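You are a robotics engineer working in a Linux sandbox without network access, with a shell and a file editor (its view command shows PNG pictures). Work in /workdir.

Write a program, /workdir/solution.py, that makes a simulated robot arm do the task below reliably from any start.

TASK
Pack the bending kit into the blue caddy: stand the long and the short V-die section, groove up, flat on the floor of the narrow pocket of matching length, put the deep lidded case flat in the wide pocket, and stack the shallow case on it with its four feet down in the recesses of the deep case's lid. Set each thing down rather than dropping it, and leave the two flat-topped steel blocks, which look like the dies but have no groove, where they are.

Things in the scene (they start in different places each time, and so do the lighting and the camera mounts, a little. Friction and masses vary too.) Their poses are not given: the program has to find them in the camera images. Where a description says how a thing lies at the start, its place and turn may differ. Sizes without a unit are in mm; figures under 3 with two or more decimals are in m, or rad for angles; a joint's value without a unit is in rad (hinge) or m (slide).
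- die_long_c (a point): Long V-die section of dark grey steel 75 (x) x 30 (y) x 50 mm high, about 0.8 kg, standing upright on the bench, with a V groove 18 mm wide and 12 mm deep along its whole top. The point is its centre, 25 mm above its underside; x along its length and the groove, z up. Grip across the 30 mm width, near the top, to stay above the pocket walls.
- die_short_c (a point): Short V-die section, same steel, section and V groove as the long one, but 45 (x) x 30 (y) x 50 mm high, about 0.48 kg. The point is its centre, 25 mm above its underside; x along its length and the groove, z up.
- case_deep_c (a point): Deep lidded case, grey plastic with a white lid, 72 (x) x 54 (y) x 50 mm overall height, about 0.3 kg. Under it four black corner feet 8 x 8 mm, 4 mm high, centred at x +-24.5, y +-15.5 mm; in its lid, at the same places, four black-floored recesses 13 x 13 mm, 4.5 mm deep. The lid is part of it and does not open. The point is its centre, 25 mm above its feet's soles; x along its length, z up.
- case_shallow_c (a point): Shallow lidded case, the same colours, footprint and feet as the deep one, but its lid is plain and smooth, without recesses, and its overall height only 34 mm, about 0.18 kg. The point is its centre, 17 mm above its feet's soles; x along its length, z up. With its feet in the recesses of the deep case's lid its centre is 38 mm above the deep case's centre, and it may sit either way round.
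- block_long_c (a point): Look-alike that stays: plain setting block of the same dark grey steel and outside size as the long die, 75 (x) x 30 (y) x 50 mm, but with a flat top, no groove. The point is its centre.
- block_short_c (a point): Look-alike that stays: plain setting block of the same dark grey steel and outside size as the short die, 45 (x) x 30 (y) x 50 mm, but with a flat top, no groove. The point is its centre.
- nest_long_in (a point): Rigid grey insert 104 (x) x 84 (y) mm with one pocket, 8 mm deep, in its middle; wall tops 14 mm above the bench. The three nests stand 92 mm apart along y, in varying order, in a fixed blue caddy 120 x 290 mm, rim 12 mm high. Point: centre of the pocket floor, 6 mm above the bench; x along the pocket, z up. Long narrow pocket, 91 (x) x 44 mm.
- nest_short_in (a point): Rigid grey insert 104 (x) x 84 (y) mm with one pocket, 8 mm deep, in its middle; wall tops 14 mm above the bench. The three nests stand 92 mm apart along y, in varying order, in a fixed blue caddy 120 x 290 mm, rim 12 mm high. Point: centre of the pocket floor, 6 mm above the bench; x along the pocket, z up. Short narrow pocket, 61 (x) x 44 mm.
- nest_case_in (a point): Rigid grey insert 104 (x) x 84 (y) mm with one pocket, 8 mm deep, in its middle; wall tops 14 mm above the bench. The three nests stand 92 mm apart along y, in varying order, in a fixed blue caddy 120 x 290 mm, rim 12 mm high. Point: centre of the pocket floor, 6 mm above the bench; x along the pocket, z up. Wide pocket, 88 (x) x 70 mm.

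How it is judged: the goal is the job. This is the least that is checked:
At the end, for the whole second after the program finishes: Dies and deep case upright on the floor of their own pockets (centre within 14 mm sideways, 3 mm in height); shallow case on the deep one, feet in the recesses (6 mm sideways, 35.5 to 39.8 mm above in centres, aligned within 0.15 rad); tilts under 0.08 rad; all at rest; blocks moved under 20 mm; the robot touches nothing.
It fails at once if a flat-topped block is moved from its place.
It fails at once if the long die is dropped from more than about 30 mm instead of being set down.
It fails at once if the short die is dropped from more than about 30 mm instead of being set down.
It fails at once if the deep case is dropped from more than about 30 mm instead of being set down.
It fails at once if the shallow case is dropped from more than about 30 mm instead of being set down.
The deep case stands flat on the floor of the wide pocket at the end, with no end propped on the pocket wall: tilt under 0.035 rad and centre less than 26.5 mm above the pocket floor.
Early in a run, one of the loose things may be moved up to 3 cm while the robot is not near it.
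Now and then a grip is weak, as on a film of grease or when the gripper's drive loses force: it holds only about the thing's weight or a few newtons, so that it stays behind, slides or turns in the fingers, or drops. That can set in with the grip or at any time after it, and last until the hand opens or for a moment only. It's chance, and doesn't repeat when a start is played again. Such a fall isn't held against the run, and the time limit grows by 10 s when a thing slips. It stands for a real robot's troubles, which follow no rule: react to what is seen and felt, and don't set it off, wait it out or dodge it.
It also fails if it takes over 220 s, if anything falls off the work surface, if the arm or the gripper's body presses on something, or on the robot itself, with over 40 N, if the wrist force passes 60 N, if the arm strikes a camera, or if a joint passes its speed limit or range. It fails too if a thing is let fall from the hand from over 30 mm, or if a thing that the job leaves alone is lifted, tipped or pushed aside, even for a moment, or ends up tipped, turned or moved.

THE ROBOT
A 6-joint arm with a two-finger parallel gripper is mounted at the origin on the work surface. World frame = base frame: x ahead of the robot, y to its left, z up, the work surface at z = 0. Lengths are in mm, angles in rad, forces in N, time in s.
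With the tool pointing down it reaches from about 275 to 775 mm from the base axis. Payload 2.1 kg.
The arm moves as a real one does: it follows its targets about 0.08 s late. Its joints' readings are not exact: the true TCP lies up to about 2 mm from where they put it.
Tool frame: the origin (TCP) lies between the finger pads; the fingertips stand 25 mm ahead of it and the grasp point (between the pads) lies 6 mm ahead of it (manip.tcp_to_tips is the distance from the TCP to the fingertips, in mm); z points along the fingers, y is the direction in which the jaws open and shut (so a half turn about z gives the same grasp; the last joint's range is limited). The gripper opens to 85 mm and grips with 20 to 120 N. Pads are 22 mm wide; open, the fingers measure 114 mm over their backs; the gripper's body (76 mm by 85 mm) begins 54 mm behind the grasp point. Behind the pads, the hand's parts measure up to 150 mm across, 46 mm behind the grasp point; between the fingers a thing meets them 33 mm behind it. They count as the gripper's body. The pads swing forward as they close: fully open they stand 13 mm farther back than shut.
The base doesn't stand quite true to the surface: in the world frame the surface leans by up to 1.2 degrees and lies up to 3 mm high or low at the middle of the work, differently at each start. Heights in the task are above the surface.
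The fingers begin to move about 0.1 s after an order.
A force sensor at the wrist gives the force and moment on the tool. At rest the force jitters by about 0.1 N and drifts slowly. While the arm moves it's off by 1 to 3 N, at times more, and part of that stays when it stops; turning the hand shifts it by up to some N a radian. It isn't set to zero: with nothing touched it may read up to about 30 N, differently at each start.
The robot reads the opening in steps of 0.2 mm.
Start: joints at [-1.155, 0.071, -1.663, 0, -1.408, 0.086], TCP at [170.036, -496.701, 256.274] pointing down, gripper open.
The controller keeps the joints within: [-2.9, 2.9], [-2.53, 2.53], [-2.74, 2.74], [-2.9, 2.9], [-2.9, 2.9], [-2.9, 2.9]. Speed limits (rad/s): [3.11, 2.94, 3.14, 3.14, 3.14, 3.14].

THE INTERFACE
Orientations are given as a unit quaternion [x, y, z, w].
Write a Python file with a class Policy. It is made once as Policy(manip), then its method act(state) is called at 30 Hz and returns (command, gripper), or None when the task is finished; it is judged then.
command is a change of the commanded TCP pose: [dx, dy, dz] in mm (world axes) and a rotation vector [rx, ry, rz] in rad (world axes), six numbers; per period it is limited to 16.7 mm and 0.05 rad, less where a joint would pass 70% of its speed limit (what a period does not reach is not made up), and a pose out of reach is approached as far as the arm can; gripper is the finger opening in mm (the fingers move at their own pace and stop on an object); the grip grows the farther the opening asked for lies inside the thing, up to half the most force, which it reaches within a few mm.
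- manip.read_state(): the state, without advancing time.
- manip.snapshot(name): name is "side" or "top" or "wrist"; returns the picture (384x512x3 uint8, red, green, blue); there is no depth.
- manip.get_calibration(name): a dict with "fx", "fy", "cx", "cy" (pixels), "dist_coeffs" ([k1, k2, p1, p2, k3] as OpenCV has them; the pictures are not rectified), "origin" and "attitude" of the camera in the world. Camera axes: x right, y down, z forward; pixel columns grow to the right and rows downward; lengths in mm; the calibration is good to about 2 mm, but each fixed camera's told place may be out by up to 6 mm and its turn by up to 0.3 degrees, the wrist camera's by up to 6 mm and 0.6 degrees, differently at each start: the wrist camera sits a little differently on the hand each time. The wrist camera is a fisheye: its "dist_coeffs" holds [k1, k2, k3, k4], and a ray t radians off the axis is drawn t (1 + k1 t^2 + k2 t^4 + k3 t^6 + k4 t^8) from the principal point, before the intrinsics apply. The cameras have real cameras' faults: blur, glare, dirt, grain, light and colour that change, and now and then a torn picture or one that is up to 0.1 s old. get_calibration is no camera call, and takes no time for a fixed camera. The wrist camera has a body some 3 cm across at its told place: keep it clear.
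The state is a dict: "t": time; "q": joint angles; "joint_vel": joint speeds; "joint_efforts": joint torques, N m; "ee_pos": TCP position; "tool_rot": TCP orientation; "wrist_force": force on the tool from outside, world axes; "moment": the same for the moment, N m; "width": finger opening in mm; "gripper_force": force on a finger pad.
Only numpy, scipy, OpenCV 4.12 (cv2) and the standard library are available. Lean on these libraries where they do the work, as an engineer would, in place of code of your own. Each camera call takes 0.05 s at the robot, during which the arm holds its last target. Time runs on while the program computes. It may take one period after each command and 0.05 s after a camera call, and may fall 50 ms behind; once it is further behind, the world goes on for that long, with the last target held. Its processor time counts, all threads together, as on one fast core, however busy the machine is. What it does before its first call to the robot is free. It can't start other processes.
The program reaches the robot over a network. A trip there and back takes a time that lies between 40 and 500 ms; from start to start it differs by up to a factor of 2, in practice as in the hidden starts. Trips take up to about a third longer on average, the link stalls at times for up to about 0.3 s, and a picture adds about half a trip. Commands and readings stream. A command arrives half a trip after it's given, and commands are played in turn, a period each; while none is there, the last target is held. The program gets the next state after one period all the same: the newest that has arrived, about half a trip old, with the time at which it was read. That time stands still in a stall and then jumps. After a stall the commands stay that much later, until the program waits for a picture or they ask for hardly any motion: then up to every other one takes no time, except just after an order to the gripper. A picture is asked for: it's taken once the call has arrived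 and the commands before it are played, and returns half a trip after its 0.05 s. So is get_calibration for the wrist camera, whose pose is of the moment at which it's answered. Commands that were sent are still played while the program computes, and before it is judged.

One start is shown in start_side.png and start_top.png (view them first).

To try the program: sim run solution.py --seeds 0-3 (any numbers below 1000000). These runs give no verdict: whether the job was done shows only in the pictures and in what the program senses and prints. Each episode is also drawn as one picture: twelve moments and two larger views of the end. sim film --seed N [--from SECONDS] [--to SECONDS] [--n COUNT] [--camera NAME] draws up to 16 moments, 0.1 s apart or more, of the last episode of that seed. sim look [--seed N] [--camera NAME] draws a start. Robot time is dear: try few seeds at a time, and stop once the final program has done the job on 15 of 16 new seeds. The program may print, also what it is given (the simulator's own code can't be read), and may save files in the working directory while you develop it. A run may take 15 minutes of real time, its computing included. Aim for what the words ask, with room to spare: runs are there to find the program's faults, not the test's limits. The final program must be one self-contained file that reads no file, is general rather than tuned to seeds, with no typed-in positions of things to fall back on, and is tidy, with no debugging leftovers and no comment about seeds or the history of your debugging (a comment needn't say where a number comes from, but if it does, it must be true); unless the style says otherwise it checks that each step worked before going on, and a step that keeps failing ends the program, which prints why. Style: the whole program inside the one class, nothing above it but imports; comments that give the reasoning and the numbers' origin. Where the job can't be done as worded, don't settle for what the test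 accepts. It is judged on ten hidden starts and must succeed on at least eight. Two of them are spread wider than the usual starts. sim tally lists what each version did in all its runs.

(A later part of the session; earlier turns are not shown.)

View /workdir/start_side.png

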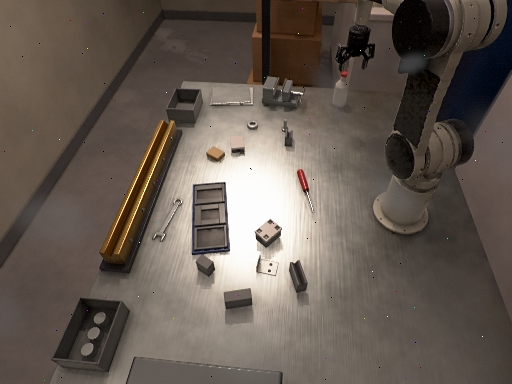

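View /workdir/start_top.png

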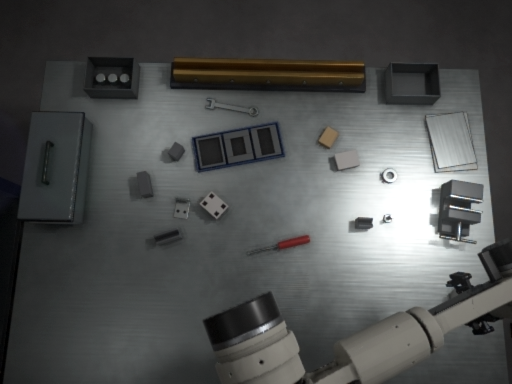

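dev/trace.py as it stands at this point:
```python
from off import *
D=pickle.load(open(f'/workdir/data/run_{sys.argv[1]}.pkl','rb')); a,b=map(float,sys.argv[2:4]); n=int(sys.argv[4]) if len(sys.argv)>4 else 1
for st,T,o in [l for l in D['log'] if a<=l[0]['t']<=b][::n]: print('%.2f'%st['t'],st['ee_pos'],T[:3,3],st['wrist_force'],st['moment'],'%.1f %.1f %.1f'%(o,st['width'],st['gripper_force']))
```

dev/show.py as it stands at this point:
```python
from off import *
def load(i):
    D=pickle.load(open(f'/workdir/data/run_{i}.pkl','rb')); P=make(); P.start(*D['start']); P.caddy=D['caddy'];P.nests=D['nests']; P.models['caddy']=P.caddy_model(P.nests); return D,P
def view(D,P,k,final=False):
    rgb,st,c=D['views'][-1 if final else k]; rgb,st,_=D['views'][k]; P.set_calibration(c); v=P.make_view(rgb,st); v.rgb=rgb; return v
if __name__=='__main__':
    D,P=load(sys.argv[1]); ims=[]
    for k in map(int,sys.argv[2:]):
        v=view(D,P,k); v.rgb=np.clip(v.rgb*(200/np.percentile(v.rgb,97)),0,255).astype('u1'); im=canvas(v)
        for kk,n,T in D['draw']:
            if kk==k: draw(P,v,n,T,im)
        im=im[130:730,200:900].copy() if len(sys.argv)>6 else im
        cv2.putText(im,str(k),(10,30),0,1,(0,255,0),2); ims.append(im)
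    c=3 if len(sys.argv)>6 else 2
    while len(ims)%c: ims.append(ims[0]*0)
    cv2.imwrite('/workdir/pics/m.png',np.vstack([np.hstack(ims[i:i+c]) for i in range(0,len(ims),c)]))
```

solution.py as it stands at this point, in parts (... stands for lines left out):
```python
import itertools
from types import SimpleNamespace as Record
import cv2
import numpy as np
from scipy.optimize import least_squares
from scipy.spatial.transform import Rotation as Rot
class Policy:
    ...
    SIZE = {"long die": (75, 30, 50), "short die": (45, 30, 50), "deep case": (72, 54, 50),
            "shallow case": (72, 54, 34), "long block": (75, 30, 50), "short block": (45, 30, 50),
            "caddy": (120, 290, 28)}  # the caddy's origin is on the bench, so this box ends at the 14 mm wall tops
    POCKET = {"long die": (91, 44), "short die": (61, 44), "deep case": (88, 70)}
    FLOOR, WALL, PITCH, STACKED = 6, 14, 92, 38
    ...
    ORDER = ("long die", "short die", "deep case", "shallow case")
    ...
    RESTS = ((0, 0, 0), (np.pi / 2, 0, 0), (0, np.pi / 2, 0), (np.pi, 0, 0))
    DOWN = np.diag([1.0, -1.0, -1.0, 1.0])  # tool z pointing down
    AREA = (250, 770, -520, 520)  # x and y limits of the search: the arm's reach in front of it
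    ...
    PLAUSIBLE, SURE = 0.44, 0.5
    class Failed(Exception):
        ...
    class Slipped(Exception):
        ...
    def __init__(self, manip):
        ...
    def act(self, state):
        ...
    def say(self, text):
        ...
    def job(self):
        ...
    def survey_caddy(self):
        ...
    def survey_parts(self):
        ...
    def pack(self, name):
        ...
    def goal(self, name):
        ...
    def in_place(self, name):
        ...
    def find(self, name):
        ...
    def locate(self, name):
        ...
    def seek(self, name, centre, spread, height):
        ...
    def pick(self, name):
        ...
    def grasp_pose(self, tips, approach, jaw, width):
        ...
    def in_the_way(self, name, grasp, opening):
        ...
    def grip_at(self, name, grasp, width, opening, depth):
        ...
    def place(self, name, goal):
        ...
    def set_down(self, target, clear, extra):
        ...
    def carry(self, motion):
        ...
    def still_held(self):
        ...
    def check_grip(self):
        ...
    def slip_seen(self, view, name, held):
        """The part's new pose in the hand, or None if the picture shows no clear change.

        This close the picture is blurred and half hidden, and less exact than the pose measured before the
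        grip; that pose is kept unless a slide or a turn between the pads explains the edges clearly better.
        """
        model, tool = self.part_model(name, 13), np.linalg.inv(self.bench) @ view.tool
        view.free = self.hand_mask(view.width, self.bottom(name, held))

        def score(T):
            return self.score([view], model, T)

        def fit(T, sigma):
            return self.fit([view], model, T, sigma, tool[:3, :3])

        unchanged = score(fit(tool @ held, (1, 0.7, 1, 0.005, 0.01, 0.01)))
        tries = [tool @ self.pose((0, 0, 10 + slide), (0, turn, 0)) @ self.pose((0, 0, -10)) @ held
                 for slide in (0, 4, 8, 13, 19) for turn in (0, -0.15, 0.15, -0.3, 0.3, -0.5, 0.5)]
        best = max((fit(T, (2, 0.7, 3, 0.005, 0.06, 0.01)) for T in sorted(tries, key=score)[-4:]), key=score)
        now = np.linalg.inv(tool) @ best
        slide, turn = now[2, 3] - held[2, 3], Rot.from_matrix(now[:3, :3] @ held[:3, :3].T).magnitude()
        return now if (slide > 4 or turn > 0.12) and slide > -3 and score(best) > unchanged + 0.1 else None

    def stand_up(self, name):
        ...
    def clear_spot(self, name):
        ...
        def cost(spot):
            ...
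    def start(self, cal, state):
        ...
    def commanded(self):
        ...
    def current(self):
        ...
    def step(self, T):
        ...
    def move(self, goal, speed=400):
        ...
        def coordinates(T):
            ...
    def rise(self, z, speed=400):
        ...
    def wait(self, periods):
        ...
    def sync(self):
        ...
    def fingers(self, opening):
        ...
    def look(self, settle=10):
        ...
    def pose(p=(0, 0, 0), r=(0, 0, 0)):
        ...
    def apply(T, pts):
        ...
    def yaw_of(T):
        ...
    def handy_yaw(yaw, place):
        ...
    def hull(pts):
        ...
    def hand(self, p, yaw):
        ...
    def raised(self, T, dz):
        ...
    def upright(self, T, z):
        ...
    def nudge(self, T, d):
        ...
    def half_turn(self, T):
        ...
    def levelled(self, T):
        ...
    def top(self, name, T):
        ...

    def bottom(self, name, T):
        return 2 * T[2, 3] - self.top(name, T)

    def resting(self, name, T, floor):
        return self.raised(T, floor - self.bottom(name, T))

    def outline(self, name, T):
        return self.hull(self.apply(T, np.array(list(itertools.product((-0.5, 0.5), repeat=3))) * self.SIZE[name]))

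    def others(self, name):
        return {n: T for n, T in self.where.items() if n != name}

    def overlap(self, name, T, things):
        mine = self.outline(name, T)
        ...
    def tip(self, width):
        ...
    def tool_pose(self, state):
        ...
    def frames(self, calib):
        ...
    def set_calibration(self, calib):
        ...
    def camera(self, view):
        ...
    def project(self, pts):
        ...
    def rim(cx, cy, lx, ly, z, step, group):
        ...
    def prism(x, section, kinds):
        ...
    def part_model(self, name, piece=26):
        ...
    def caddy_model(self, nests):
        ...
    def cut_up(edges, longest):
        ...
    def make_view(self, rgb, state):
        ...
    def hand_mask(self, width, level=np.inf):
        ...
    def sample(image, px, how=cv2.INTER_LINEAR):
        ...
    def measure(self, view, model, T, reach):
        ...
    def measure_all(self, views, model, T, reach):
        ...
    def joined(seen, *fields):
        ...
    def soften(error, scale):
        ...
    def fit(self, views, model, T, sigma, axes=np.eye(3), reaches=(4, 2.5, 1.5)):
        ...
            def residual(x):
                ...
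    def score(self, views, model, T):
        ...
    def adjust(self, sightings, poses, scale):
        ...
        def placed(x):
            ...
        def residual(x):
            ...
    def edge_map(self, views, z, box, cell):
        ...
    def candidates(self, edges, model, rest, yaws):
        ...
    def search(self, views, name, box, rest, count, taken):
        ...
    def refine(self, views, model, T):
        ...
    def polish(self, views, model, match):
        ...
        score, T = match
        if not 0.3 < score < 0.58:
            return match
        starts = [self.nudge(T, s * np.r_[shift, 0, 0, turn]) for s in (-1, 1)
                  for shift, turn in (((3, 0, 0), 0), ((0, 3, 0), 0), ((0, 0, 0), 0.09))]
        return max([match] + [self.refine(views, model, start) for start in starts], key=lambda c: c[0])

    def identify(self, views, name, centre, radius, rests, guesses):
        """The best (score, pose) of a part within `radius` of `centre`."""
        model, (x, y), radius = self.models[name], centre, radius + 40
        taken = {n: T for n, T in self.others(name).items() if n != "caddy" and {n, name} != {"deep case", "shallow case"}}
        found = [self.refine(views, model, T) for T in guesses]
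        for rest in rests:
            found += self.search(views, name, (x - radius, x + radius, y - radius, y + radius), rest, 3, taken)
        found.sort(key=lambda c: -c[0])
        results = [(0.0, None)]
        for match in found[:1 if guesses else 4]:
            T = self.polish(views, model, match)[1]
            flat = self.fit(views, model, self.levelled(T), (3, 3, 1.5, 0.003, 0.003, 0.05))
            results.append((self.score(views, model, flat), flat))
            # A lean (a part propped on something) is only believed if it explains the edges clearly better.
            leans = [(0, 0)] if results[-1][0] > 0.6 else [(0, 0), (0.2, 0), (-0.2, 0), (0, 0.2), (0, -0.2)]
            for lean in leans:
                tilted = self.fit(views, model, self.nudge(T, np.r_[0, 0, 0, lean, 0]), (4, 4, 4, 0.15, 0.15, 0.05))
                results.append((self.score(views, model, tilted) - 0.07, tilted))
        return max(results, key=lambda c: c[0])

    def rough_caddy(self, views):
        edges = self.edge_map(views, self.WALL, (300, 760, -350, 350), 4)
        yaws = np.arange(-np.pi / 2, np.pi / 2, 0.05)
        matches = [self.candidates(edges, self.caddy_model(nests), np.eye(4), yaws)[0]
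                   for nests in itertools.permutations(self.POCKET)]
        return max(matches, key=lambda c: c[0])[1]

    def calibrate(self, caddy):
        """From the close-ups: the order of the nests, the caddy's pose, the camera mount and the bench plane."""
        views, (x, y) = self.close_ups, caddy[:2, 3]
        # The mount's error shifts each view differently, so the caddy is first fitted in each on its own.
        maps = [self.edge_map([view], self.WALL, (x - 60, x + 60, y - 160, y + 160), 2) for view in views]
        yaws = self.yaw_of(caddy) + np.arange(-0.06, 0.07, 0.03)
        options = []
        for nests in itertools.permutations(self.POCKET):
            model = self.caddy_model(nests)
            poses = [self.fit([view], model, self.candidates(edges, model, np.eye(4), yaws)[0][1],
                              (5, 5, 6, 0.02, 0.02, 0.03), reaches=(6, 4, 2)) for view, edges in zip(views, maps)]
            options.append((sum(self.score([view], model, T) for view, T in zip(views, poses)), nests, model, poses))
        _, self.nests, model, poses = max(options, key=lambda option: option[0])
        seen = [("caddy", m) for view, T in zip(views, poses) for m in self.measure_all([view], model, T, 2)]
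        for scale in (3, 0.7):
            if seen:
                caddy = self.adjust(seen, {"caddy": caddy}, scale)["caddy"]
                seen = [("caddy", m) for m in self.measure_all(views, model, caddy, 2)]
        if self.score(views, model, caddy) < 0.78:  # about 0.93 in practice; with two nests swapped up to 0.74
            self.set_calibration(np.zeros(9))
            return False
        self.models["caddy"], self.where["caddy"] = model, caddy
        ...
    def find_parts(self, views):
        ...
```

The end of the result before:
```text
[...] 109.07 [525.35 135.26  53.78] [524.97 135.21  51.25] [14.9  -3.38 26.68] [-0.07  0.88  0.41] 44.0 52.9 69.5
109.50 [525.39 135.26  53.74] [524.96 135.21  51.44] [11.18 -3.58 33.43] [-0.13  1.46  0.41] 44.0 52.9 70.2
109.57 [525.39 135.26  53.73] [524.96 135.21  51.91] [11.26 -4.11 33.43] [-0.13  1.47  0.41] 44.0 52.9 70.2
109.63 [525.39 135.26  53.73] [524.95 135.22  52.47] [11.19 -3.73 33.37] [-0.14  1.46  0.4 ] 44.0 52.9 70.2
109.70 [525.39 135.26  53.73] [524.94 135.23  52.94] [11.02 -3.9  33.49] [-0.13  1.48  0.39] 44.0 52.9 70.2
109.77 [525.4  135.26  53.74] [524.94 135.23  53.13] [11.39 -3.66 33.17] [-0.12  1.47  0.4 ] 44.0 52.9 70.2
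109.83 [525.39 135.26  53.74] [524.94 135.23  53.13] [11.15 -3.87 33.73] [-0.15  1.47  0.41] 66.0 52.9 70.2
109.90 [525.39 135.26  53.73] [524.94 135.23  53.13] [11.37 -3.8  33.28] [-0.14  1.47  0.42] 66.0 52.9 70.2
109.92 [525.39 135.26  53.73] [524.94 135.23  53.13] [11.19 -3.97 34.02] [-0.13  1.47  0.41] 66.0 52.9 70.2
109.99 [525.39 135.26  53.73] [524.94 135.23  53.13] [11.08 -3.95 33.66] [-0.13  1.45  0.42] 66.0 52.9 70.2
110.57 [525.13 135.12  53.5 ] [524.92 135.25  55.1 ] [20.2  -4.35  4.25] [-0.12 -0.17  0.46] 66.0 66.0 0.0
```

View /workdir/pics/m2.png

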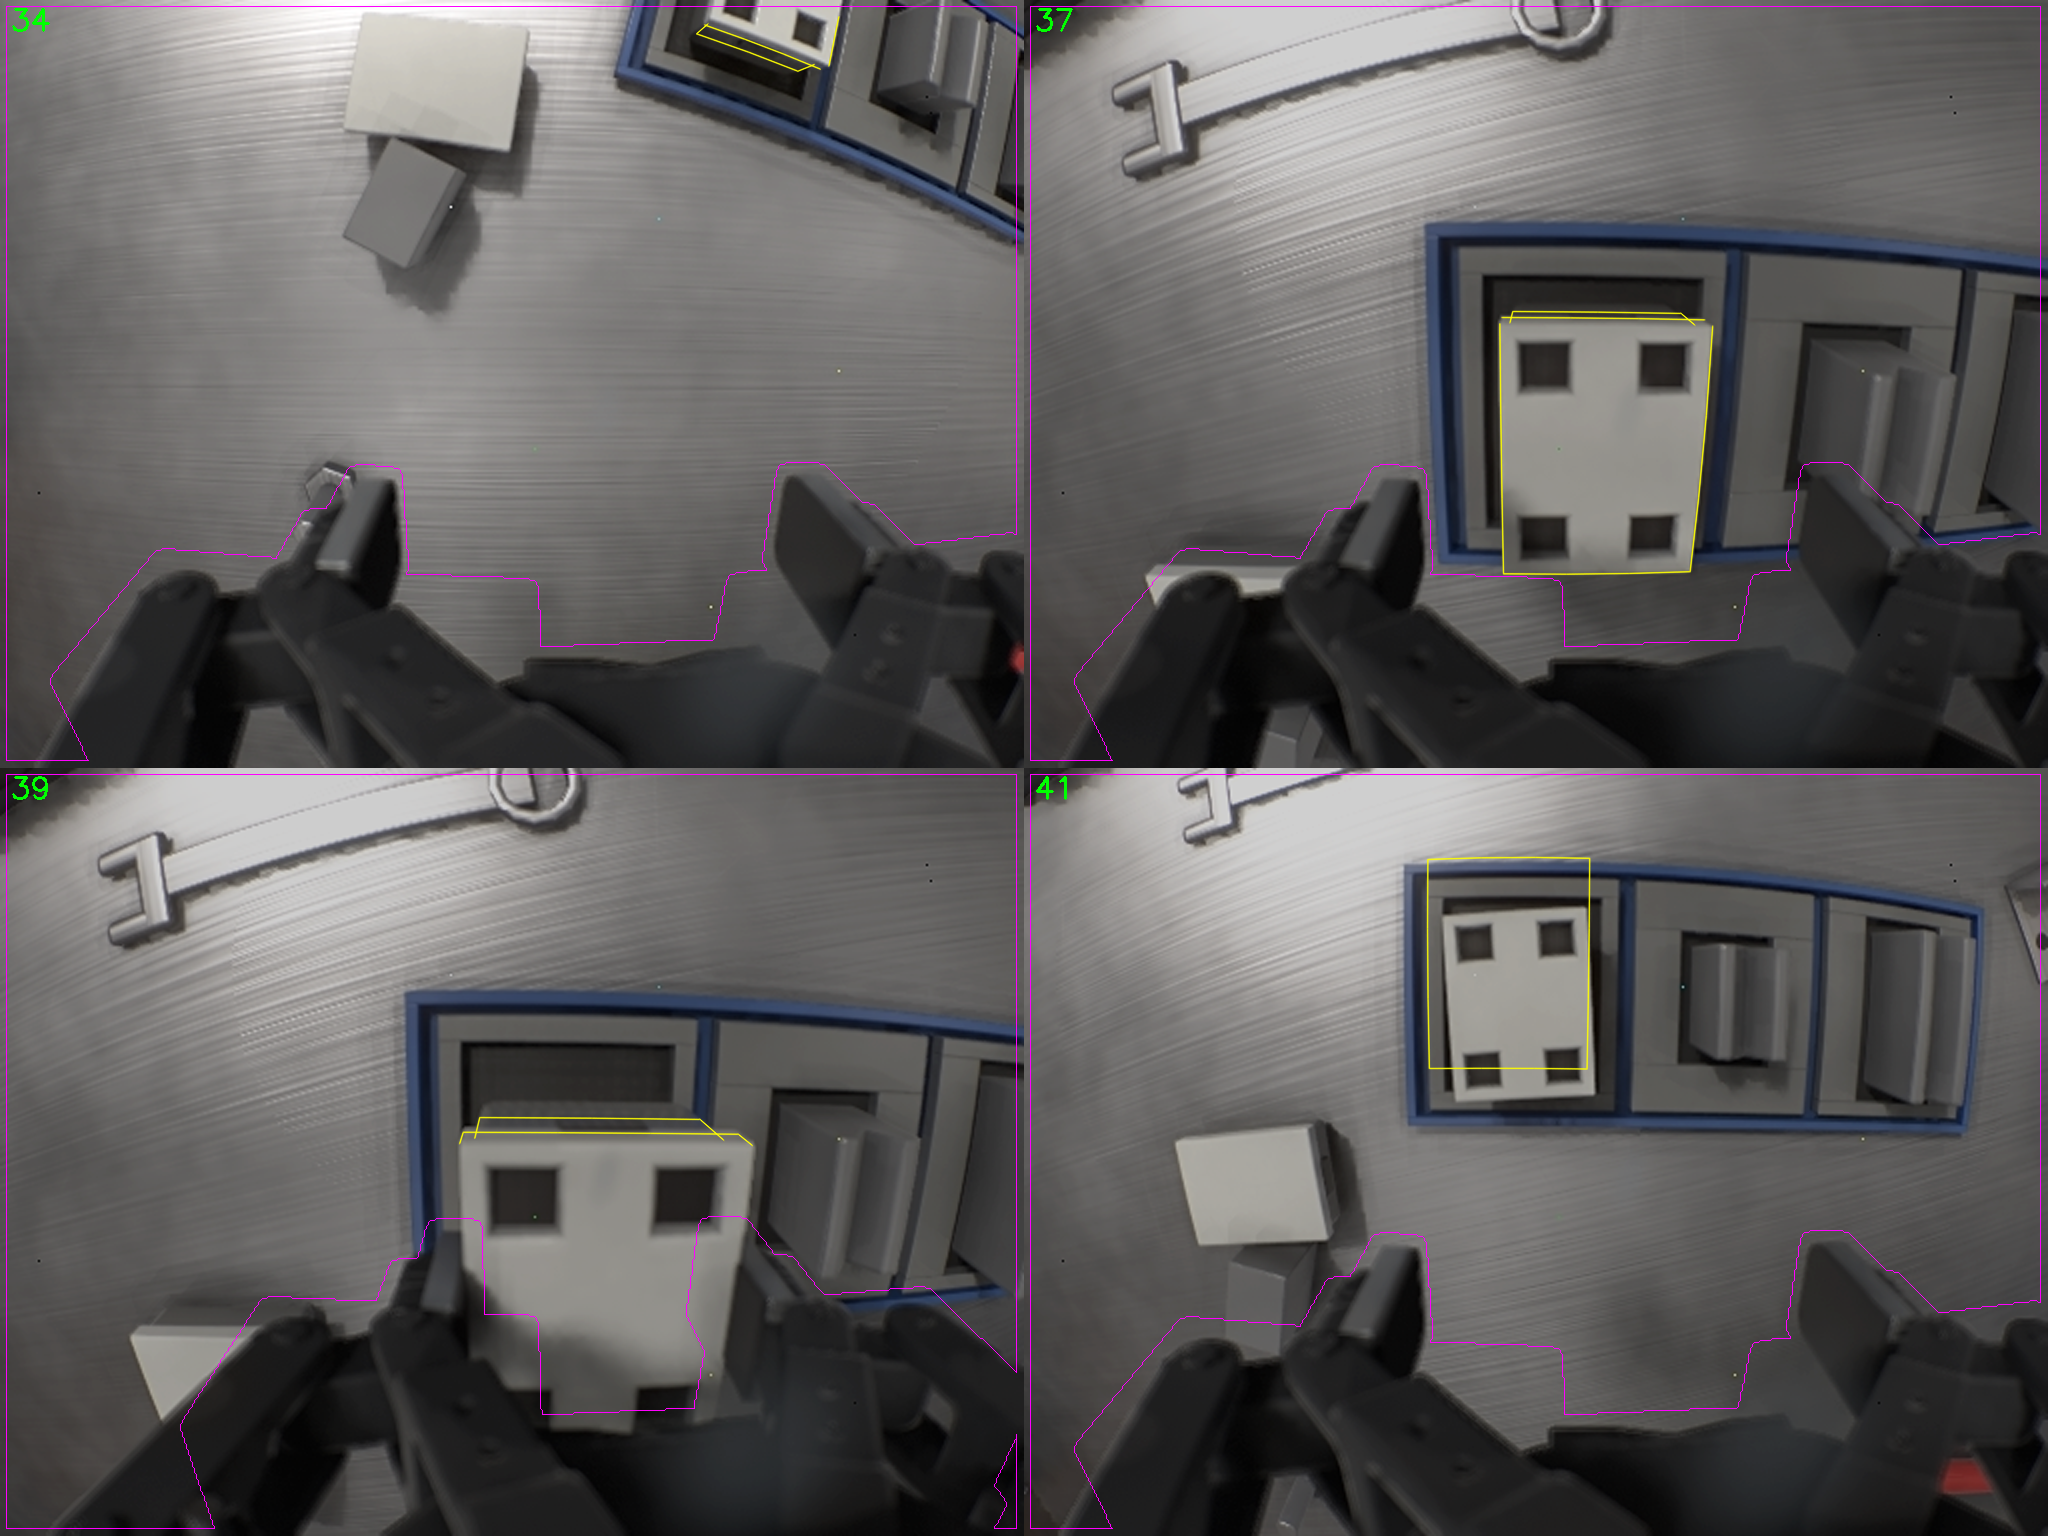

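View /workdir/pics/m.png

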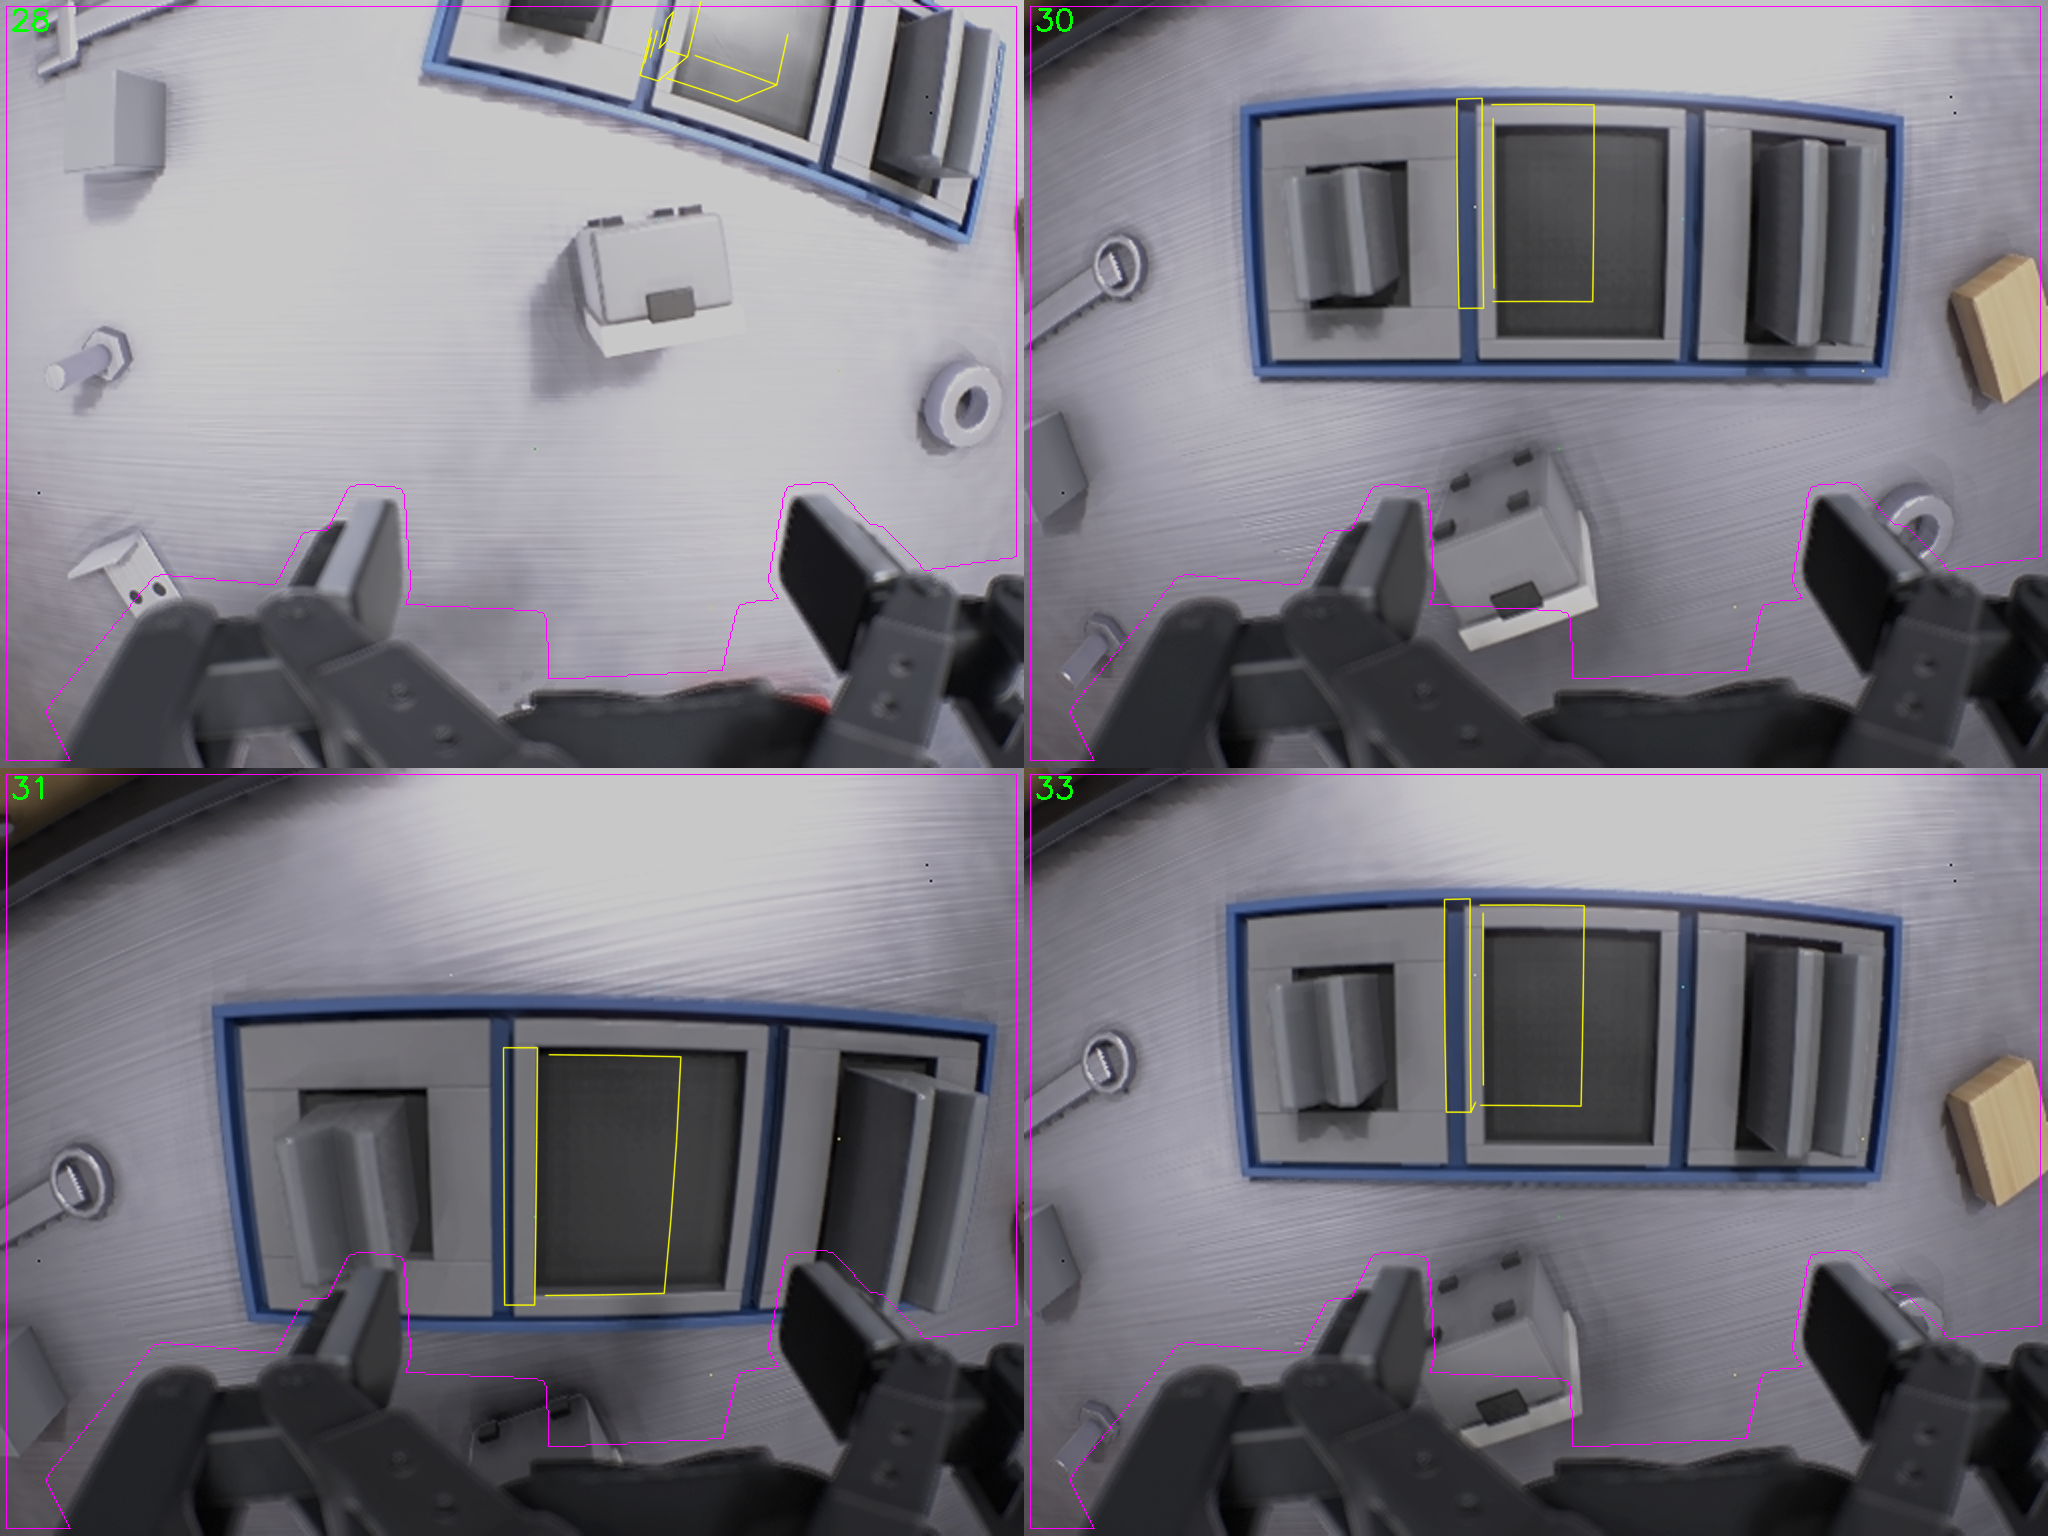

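```bash
cd /workdir; python3 dev/trace.py 12 101.5 107.6 3 | cut -c1-150; python3 dev/show.py 12 32 33; python3 - <<'E'
import pickle,numpy as np
for r in range(15):
    L=pickle.load(open(f'/workdir/data/run_{r}.pkl','rb'))['log']
    print(r,[(round(l[0]['t'],1),round(l[0]['gripper_force'])) for a,l in zip(L,L[1:]) if l[2] in (20,22,44,46) and abs(l[0]['width']-l[2]-8)<3 and l[0]['gripper_force']<50][:12])
E
```

View /workdir/pics/m.png

```text
101.50 [611.5  261.47  46.12] [612.11 261.76  43.21] [20.3  -4.89  3.36] [-0.08 -0.15  0.33] 44.0 66.0 0.0
101.99 [612.23 261.68  43.62] [612.11 261.76  43.21] [20.19 -4.08  1.03] [-0.09 -0.15  0.31] 44.0 53.1 63.1
102.08 [612.23 261.67  43.63] [612.11 261.76  43.21] [20.37 -4.08  1.25] [-0.08 -0.14  0.29] 44.0 53.1 63.1
102.20 [612.23 261.67  43.62] [612.09 261.79  45.08] [20.11 -4.4   1.25] [-0.09 -0.13  0.3 ] 44.0 53.1 63.1
102.31 [612.23 261.67  43.63] [612.03 261.83  49.2 ] [20.08 -4.11  1.18] [-0.07 -0.15  0.3 ] 44.0 53.1 63.1
102.40 [612.23 261.67  43.62] [611.98 261.88  53.33] [20.24 -4.06  1.06] [-0.08 -0.13  0.3 ] 44.0 53.1 63.1
102.52 [612.23 261.67  43.63] [611.95 261.91  55.2 ] [20.52 -4.31  0.98] [-0.07 -0.12  0.32] 44.0 53.1 63.1
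102.59 [612.23 261.67  43.63] [611.95 261.91  55.2 ] [20.1  -4.08  1.11] [-0.08 -0.12  0.3 ] 44.0 53.1 63.1
102.71 [612.08 261.59  44.07] [611.95 261.91  55.2 ] [20.03 -4.83  0.76] [-0.07 -0.15  0.29] 44.0 53.1 63.2
102.80 [611.52 261.28  46.76] [611.95 261.91  55.2 ] [19.44 -4.82  0.62] [-0.09 -0.12  0.29] 44.0 53.1 63.2
103.65 [612.03 261.87  55.68] [611.93 261.93  57.17] [20.36 -4.67  1.54] [-0.09 -0.12  0.3 ] 44.0 52.9 67.0
103.75 [612.02 261.89  55.68] [611.81 262.04  66.  ] [20.28 -4.43  1.49] [-0.08 -0.15  0.31] 44.0 52.9 67.0
103.87 [612.02 261.89  55.67] [611.64 262.19  79.06] [20.45 -4.37  1.26] [-0.08 -0.15  0.31] 44.0 52.9 67.0
103.92 [612.   261.88  55.61] [611.45 262.36  93.19] [20.36 -4.57  1.47] [-0.07 -0.13  0.3 ] 44.0 52.9 67.0
104.03 [611.96 261.86  55.5 ] [611.29 262.51 105.2 ] [19.95 -4.68  1.68] [-0.08 -0.13  0.31] 44.0 52.9 67.0
104.13 [611.92 261.88  55.43] [611.21 262.59 111.91] [20.34 -4.64  1.66] [-0.08 -0.12  0.31] 44.0 52.9 67.0
104.22 [611.43 261.62  55.94] [610.09 260.98 112.43] [20.6  -4.35  1.07] [-0.07 -0.15  0.3 ] 44.0 52.9 67.0
104.37 [610.9  261.58  67.52] [604.75 253.21 112.45] [20.92 -5.01  0.55] [-0.08 -0.13  0.31] 44.0 52.9 67.0
104.46 [611.48 262.14  81.49] [595.93 240.38 112.49] [20.46 -3.87  2.06] [-0.09 -0.14  0.3 ] 44.0 52.9 67.0
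104.53 [611.8  262.52  93.16] [584.67 224.   112.54] [19.49 -4.27  0.68] [-0.08 -0.17  0.29] 44.0 52.9 67.0
104.65 [611.9  262.85 107.57] [572.02 205.59 112.59] [20.52 -5.34  1.86] [-0.08 -0.15  0.3 ] 44.0 52.9 67.0
104.73 [611.88 262.93 112.99] [559.02 186.68 112.65] [20.56 -4.37  1.97] [-0.06 -0.15  0.29] 44.0 52.9 67.0
104.87 [608.97 260.34 112.55] [546.72 168.78 112.7 ] [20.87 -3.83  0.9 ] [ 0.01 -0.18  0.31] 44.0 52.9 67.0
104.97 [601.29 250.24 110.85] [536.16 153.41 112.74] [19.2  -3.87  1.08] [-0.02 -0.18  0.34] 44.0 52.9 67.0
105.07 [592.57 237.38 111.24] [528.39 142.1  112.78] [20.32 -3.82  1.28] [-0.05 -0.18  0.35] 44.0 52.9 67.0
105.17 [580.07 218.82 112.05] [524.44 136.36 112.79] [19.77 -4.25  3.46] [-0.07 -0.17  0.35] 44.0 52.9 67.0
105.28 [567.32 200.01 112.56] [524.18 135.92 110.95] [19.34 -3.8   2.58] [-0.11 -0.15  0.41] 44.0 52.9 67.0
105.38 [554.56 181.17 112.97] [524.29 135.83 102.94] [18.82 -2.54  2.69] [-0.13 -0.16  0.43] 44.0 52.9 67.0
105.46 [544.66 166.59 113.28] [524.43 135.69  91.9 ] [20.86 -3.47 -0.  ] [-0.15 -0.14  0.43] 44.0 52.9 67.0
105.56 [534.58 151.68 113.6 ] [524.57 135.57  81.46] [19.85 -5.11  0.27] [-0.18 -0.16  0.42] 44.0 52.9 67.0
105.65 [527.91 141.75 113.86] [524.65 135.49  75.28] [20.38 -5.76  1.63] [-0.21 -0.14  0.44] 44.0 52.9 67.0
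105.74 [524.54 136.58 114.09] [524.66 135.49  74.8 ] [20.03 -5.    0.92] [-0.2  -0.1   0.46] 44.0 52.9 67.0
105.81 [524.54 136.04 113.51] [524.66 135.49  74.8 ] [19.96 -4.64  1.92] [-0.15 -0.17  0.46] 44.0 52.9 67.0
105.97 [525.   136.28 101.26] [524.66 135.49  74.8 ] [20.18 -5.94  2.  ] [-0.12 -0.18  0.45] 44.0 52.9 67.0
106.07 [524.14 136.03  88.69] [524.66 135.48  74.55] [19.21 -4.19  2.62] [-0.12 -0.16  0.45] 44.0 52.9 67.0
106.81 [524.54 135.46  74.92] [524.7  135.45  71.43] [20.32 -4.71  1.44] [-0.12 -0.2   0.45] 44.0 52.9 67.0
106.92 [524.55 135.45  74.93] [524.77 135.39  66.3 ] [20.26 -4.83  1.39] [-0.12 -0.17  0.45] 44.0 52.9 67.0
107.02 [524.55 135.44  74.93] [524.84 135.32  61.17] [19.99 -4.66  1.51] [-0.12 -0.18  0.44] 44.0 52.9 67.0
107.12 [524.55 135.43  74.93] [524.88 135.29  58.05] [20.08 -4.72  1.39] [-0.11 -0.16  0.43] 44.0 52.9 67.0
107.26 [524.85 135.53  74.92] [524.88 135.28  57.77] [20.44 -4.51  1.51] [-0.15 -0.18  0.46] 44.0 52.9 67.0
107.35 [525.7  135.79  73.65] [524.88 135.28  57.73] [19.65 -4.2   2.15] [-0.12 -0.19  0.43] 44.0 52.9 67.0
107.45 [525.45 135.64  68.98] [524.88 135.28  57.68] [20.96 -4.72  1.36] [-0.13 -0.18  0.45] 44.0 52.9 67.0
107.53 [525.08 135.45  64.19] [524.88 135.28  57.64] [19.68 -4.63  1.54] [-0.12 -0.19  0.46] 44.0 52.9 67.0
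0 []
1 []
2 []
3 []
4 []
5 [(43.3, 0), (43.4, 0), (43.4, 0), (43.4, 0), (43.5, 0), (43.5, 0), (43.5, 0), (43.6, 0), (43.6, 0)]
6 [(43.4, 0), (43.4, 0), (43.4, 0), (43.5, 0), (43.5, 0), (43.5, 0), (43.6, 0), (43.6, 0), (43.6, 0), (72.0, 0), (72.1, 0), (72.1, 0)]
7 []
8 []
9 []
10 []
11 [(116.9, 0), (117.2, 0)]
12 [(46.5, 25)]
13 [(66.8, 0)]
14 [(94.3, 0), (94.4, 0)]
```

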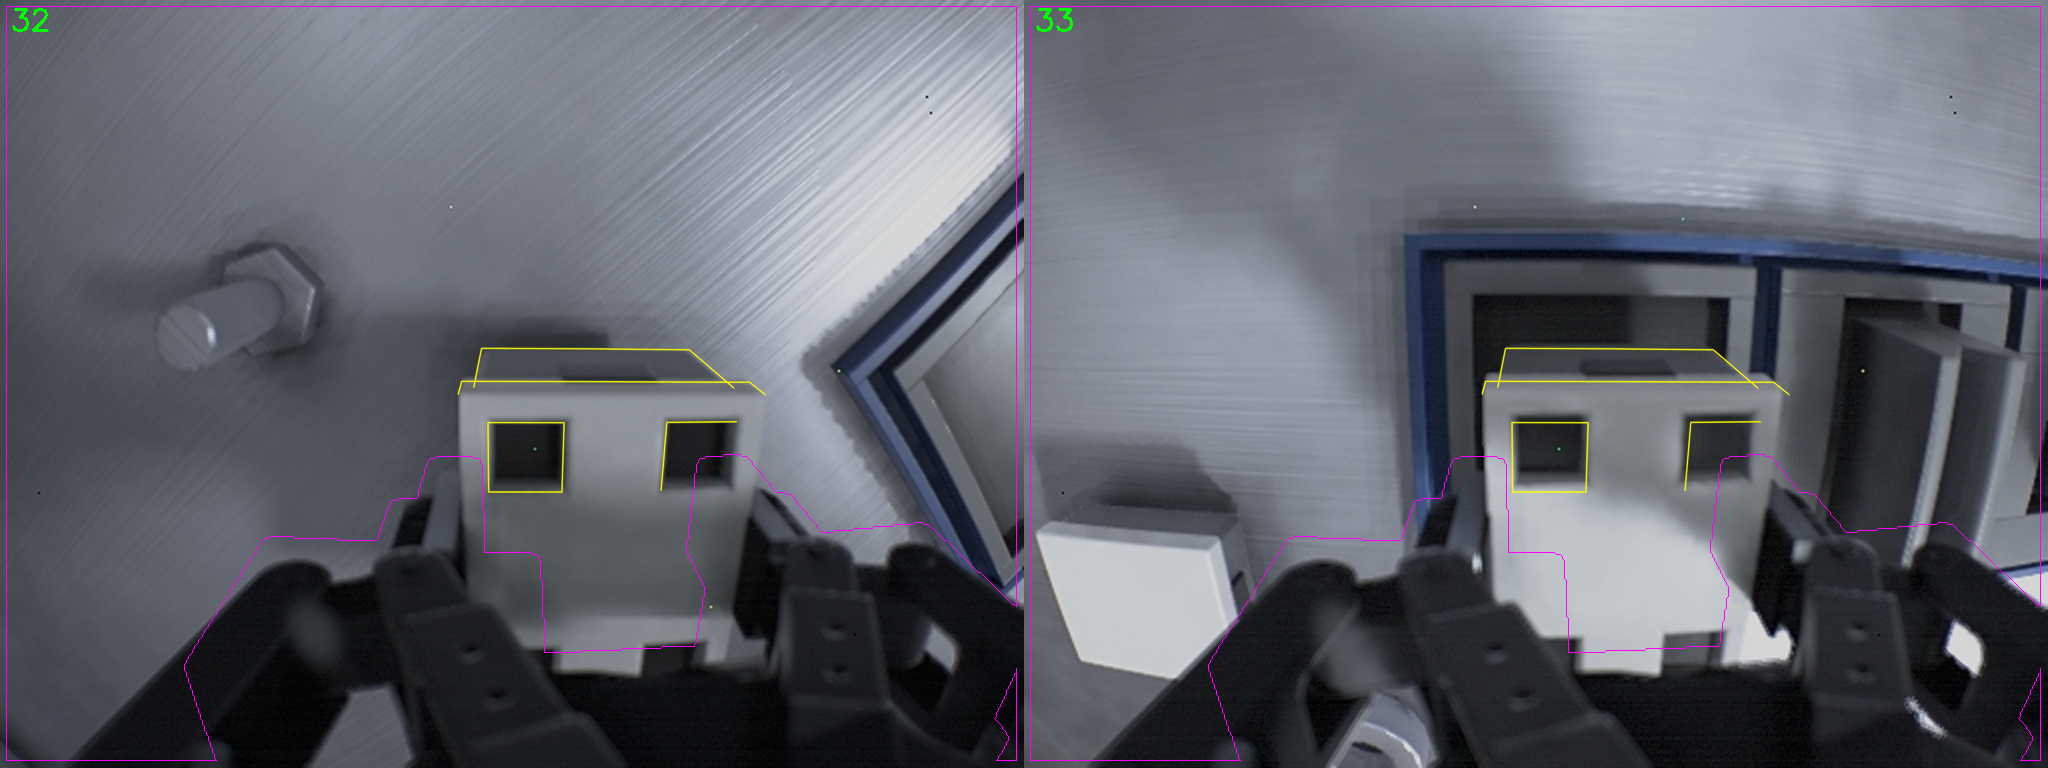

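```bash
cd /workdir; python3 - <<'E'
s=open('solution.py').read()
s=s.replace("unchanged = score(fit(tool @ held, (1, 0.7, 1, 0.005, 0.01, 0.01)))","unchanged = score(fit(tool @ held, (0.5, 0.7, 0, 0.005, 0, 0.01)))")
a=s.index("    def identify(self"); b=s.index("    def rough_caddy")
s=s[:a]+'''    def identify(self, views, name, centre, radius, rests, guesses):
        """The best (score, pose) of a part within `radius` of `centre`."""
        model, (x, y), radius = self.models[name], centre, radius + 40
        box = (x - radius, x + radius, y - radius, y + radius)
        landmarks = [(self.where[n], m) for n in ("caddy", *self.packed) if n != name
                     for m in self.measure_all(views, self.models[n], self.where[n], 2)]

        def belief(T):
            return self.score(views, model, T) * self.solidity(name, T, landmarks)

        found = [self.refine(views, model, T) for T in guesses]
        for rest in rests:
            # A place is taken by whatever reaches well above the part's underside.
            taken = {n: T for n, T in self.others(name).items() if self.top(n, T) > self.bottom(name, rest) + 11}
            found += self.search(views, name, box, rest, 3, taken)
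        results = [(0.0, None)]
        for match in sorted(found, key=lambda c: -belief(c[1]))[:1 if guesses else 4]:
            T = self.polish(views, model, match)[1]
            flat = self.fit(views, model, self.levelled(T), (3, 3, 1.5, 0.003, 0.003, 0.05))
            results.append((belief(flat), flat))
            # A lean (a part propped on something) is only believed if it explains the edges clearly better.
            leans = [(0, 0)] if results[-1][0] > 0.6 else [(0, 0), (0.2, 0), (-0.2, 0), (0, 0.2), (0, -0.2)]
            for lean in leans:
                tilted = self.fit(views, model, self.nudge(T, np.r_[0, 0, 0, lean, 0]), (4, 4, 4, 0.15, 0.15, 0.05))
                results.append((belief(tilted) - 0.07, tilted))
        return max(results, key=lambda c: c[0])

    def solidity(self, name, T, landmarks):
        """1 if a part at T hides the known edges behind it, as a real one would; less if they show through.

        This keeps the caddy's many edges, or the deep case's lid, from passing for the part looked for.
        """
        corners = self.apply(T, self.corners(name) * 0.88)
        through, behind = 0.0, 40.0  # the 40 px keep one stray piece from deciding
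        for U, m in landmarks:
            to_cam, pts = np.linalg.inv(self.camera(m.view)), self.apply(U, m.points)
            shape = self.hull(self.project(self.apply(to_cam, corners)))
            hidden = [cv2.pointPolygonTest(shape, tuple(px), False) > 0 for px in self.project(self.apply(to_cam, pts))]
            hidden = np.array(hidden) & ((pts[:, 2] < T[2, 3]) | self.inside(name, T, pts))
            through += (m.size * m.clarity * np.exp(-0.5 * m.shift ** 2))[hidden].sum()
            behind += m.size[hidden].sum()
        return 1 - max(through / behind - 0.25, 0)

'''+s[b:]
s=s.replace("hidden = np.array(hidden) & ((pts[:, 2] < T[2, 3]) | self.inside(name, T, pts))","hidden = np.array(hidden) & (pts[:, 2] < self.top(name, T) + 3)")
s=s.replace('''    def outline(self, name, T):
        return self.hull(self.apply(T, np.array(list(itertools.product((-0.5, 0.5), repeat=3))) * self.SIZE[name]))
''','''    def corners(self, name):
        return np.array(list(itertools.product((-0.5, 0.5), repeat=3))) * self.SIZE[name]

    def outline(self, name, T):
        return self.hull(self.apply(T, self.corners(name)))
''')
s=s.replace('''for n in ("caddy", *self.packed) if n != name
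''','''for n in ("caddy", "deep case") if n != name
''')
open('solution.py','w').write(s)
E
cat > dev/t8.py <<'E'
from show import *
import multiprocessing as mp
def prep(r,k):
    D,P=load(r); P.where=dict(D['where']); P.where['caddy']=D['caddy']
    for kk,n,T in D['draw']:
        if kk<=k: P.where[n]=T
    for n in P.ORDER:
        tr=[T for kk,nn,T in D['draw'] if nn==n]
        if tr and not any(kk<=k and nn==n for kk,nn,T in D['draw']): P.where[n]=tr[0]
    return D,P
def seek(a):
    r,n,ks,c=a; D,P=prep(r,ks[0]-1); V=[view(D,P,k) for k in ks]; t=time.process_time()
    floors=[0,6,14]+[54]*(n=='shallow case')
    s,T=P.identify(V,n,np.array(c,float),100,[P.resting(n,P.pose(r=u),f) for u in P.RESTS for f in floors],[])
    return '%s %.2f %s %s %.1fs'%(a,s,T[:3,3],T[2,:3],time.process_time()-t)
def loc(a):
    r,n,k=a; D,P=prep(r,k); V=[view(D,P,k-1),view(D,P,k)]; T=P.where[n]; rest=T.copy(); rest[:2,3]=0
    s,F=P.identify(V,n,T[:2,3],50,[rest],[T]); L=[(P.where[m],x) for m in ('caddy','deep case') if m!=n for x in P.measure_all(V,P.models[m],P.where[m],2)]
    return '%s %.2f sol %.2f %s'%(a,s,P.solidity(n,T,L),F[:3,3]-T[:3,3])
A=[(11,'shallow case',(33,34,35),(580,145)),(14,'deep case',(27,28,29),(634,14)),(13,'short die',(21,22,23),(435,-25)),(5,'long die',(17,18,19),(530,-70)),(6,'deep case',(35,36,37),(463,-61)),(12,'long die',(15,16,17),(470,-48))]
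B=[(11,'shallow case',37),(11,'shallow case',41),(11,'shallow case',49),(14,'deep case',31),(14,'deep case',33),(13,'short die',25),(13,'short die',29)]
for r in (7,8,9,10,1,2,3,4):
    D=pickle.load(open(f'data/run_{r}.pkl','rb'))
    for a,b in zip(D['notes'],D['notes'][1:]):
        w=a.split()
        if w[2]=='locate' and abs(float(b.split('[')[1].split()[0]))<5: B.append((r,' '.join(w[3:5]),int(w[1][1:])))
with mp.Pool(4) as p: print('\n'.join(p.map(seek,A)+p.map(loc,B)))
E
python3 dev/t8.py
cat > dev/t9.py <<'E'
from show import *
import multiprocessing as mp
def one(r):
    D,P=load(r); out=[]
    prev=None; seen=set()
    for k,n,T in D['draw']:
        rgb,st,c=D['views'][k]
        if st['width']>80: last=T; held=None; continue
        v=view(D,P,k)
        if held is None:
            g=[l[0] for l in D['log'] if l[0]['t']<st['t'] and l[0]['gripper_force']>50 and l[0]['t']>st['t']-3][0]
            held=np.linalg.inv(np.linalg.inv(P.bench)@P.tool_pose(g))@last
        row=[]
        for s,a in ((0,0),(6,0),(10,0),(15,0),(0,.25),(8,-.3)):
            h=np.linalg.inv(P.pose((0,0,10+s),(0,a,0))@P.pose((0,0,-10)))@held
            res=P.slip_seen(view(D,P,k),n,h)
            row.append(np.nan if res is None else np.linalg.norm(res[:3,3]-held[:3,3]))
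        out.append((n,r,k,row))
    return out
with mp.Pool(4) as p: R=sum(p.map(one,(1,2,3,4,7,8,9,10,12)),[])
for n in Policy.ORDER:
    A=np.array([x[3] for x in R if x[0]==n]); print(n,len(A),'flag',np.isfinite(A).mean(0),'wrong',(A>4).mean(0),[(x[1],x[2],round(x[3][0],1)) for x in R if x[0]==n and np.isfinite(x[3][0])])
E
python3 dev/t9.py
```

```text
(11, 'shallow case', (33, 34, 35), (580, 145)) 0.70 [594.64 195.78  15.15] [-0. -0.  1.] 2.8s
(14, 'deep case', (27, 28, 29), (634, 14)) 0.42 [572.79 -24.28  33.59] [-1. -0.  0.] 2.5s
(13, 'short die', (21, 22, 23), (435, -25)) 0.61 [439.15  55.06  28.38] [-0.  1. -0.] 2.1s
(5, 'long die', (17, 18, 19), (530, -70)) 0.52 [472.61 -93.15  37.06] [-1. -0. -0.] 2.3s
(6, 'deep case', (35, 36, 37), (463, -61)) 0.38 [466.36 -60.08  34.16] [0. 1. 0.] 2.6s
(12, 'long die', (15, 16, 17), (470, -48)) 0.73 [420.42  -1.72  24.44] [-0. -0.  1.] 2.3s
(11, 'shallow case', 37) 0.48 sol 0.59 [-0.    0.   -0.01]
(11, 'shallow case', 41) 0.49 sol 0.94 [-0.01  0.   -0.04]
(11, 'shallow case', 49) 0.55 sol 0.97 [-0.   -0.    0.01]
(14, 'deep case', 31) 0.22 sol 0.42 [-0.01  0.02 -0.04]
(14, 'deep case', 33) 0.26 sol 0.53 [-0.01  0.01 -0.02]
(13, 'short die', 25) 0.52 sol 1.00 [ 0.01 -0.02 -0.04]
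(13, 'short die', 29) 0.49 sol 1.00 [ 0.01 -0.    0.03]
(7, 'long die', 17) 0.66 sol 0.91 [ 0.01 -0.    0.11]
(7, 'short die', 23) 0.70 sol 0.99 [ 0.11 -0.08  0.88]
(7, 'deep case', 29) 0.87 sol 1.00 [-0.  0. -0.]
(7, 'shallow case', 35) 0.86 sol 1.00 [-0.02 -0.   -0.02]
(8, 'long die', 17) 0.75 sol 1.00 [0.   0.   0.02]
(8, 'short die', 23) 0.74 sol 1.00 [-0.09  0.01 -0.4 ]
(8, 'deep case', 29) 0.87 sol 1.00 [-0.01  0.   -0.03]
(8, 'shallow case', 35) 0.83 sol 1.00 [-0.   -0.    0.03]
(9, 'long die', 27) 0.66 sol 1.00 [-0.04 -0.01 -0.37]
(9, 'short die', 33) 0.71 sol 0.98 [-0.07 -0.01 -0.44]
(9, 'deep case', 39) 0.83 sol 1.00 [-0.02 -0.   -0.03]
(9, 'shallow case', 45) 0.86 sol 1.00 [-0.   -0.    0.02]
(10, 'long die', 17) 0.71 sol 1.00 [0.04 0.02 0.57]
(10, 'short die', 19) 0.77 sol 1.00 [ 0.   -0.01 -0.02]
(10, 'short die', 23) 0.72 sol 1.00 [ 0.15 -0.07  0.81]
(10, 'deep case', 29) 0.84 sol 1.00 [-0.01 -0.   -0.02]
(10, 'shallow case', 35) 0.87 sol 1.00 [0.01 0.01 0.06]
(1, 'long die', 17) 0.72 sol 1.00 [0.03 0.01 0.12]
(1, 'short die', 23) 0.69 sol 1.00 [-0.    0.02  0.01]
(1, 'deep case', 29) 0.82 sol 1.00 [-0.03 -0.   -0.03]
(1, 'shallow case', 35) 0.82 sol 1.00 [ 0.06 -0.01  0.  ]
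(2, 'long die', 17) 0.64 sol 1.00 [-0.01 -0.03  0.03]
(2, 'short die', 23) 0.71 sol 1.00 [0.  0.  0.1]
(2, 'deep case', 29) 0.85 sol 1.00 [-0.02  0.01 -0.02]
(2, 'shallow case', 38) 0.82 sol 1.00 [-0.02  0.01 -0.02]
(3, 'long die', 17) 0.70 sol 1.00 [0.05 0.03 0.21]
(3, 'short die', 23) 0.72 sol 1.00 [ 0.01 -0.01 -0.  ]
(3, 'deep case', 29) 0.83 sol 1.00 [-0.    0.    0.02]
(3, 'shallow case', 35) 0.79 sol 1.00 [-0.11  0.04 -0.24]
(4, 'long die', 17) 0.77 sol 1.00 [-0.05 -0.03 -0.16]
(4, 'short die', 23) 0.79 sol 1.00 [-0.03 -0.01 -0.07]
(4, 'deep case', 29) 0.82 sol 1.00 [-0.    0.01 -0.01]
(4, 'shallow case', 35) 0.79 sol 1.00 [ 0.07 -0.01 -0.02]
long die 19 flag [0.   0.47 1.   0.89 0.89 1.  ] wrong [0.   0.   0.11 0.05 0.05 0.05] []
short die 18 flag [0.   0.83 1.   1.   1.   1.  ] wrong [0. 0. 0. 0. 0. 0.] []
deep case 18 flag [0. 1. 1. 1. 1. 1.] wrong [0.   0.   0.   0.06 0.   0.06] []
shallow case 19 flag [0.05 0.79 0.84 0.89 0.95 1.  ] wrong [0.   0.26 0.21 0.05 0.   0.26] [(3, 33, np.float64(1.8))]
```

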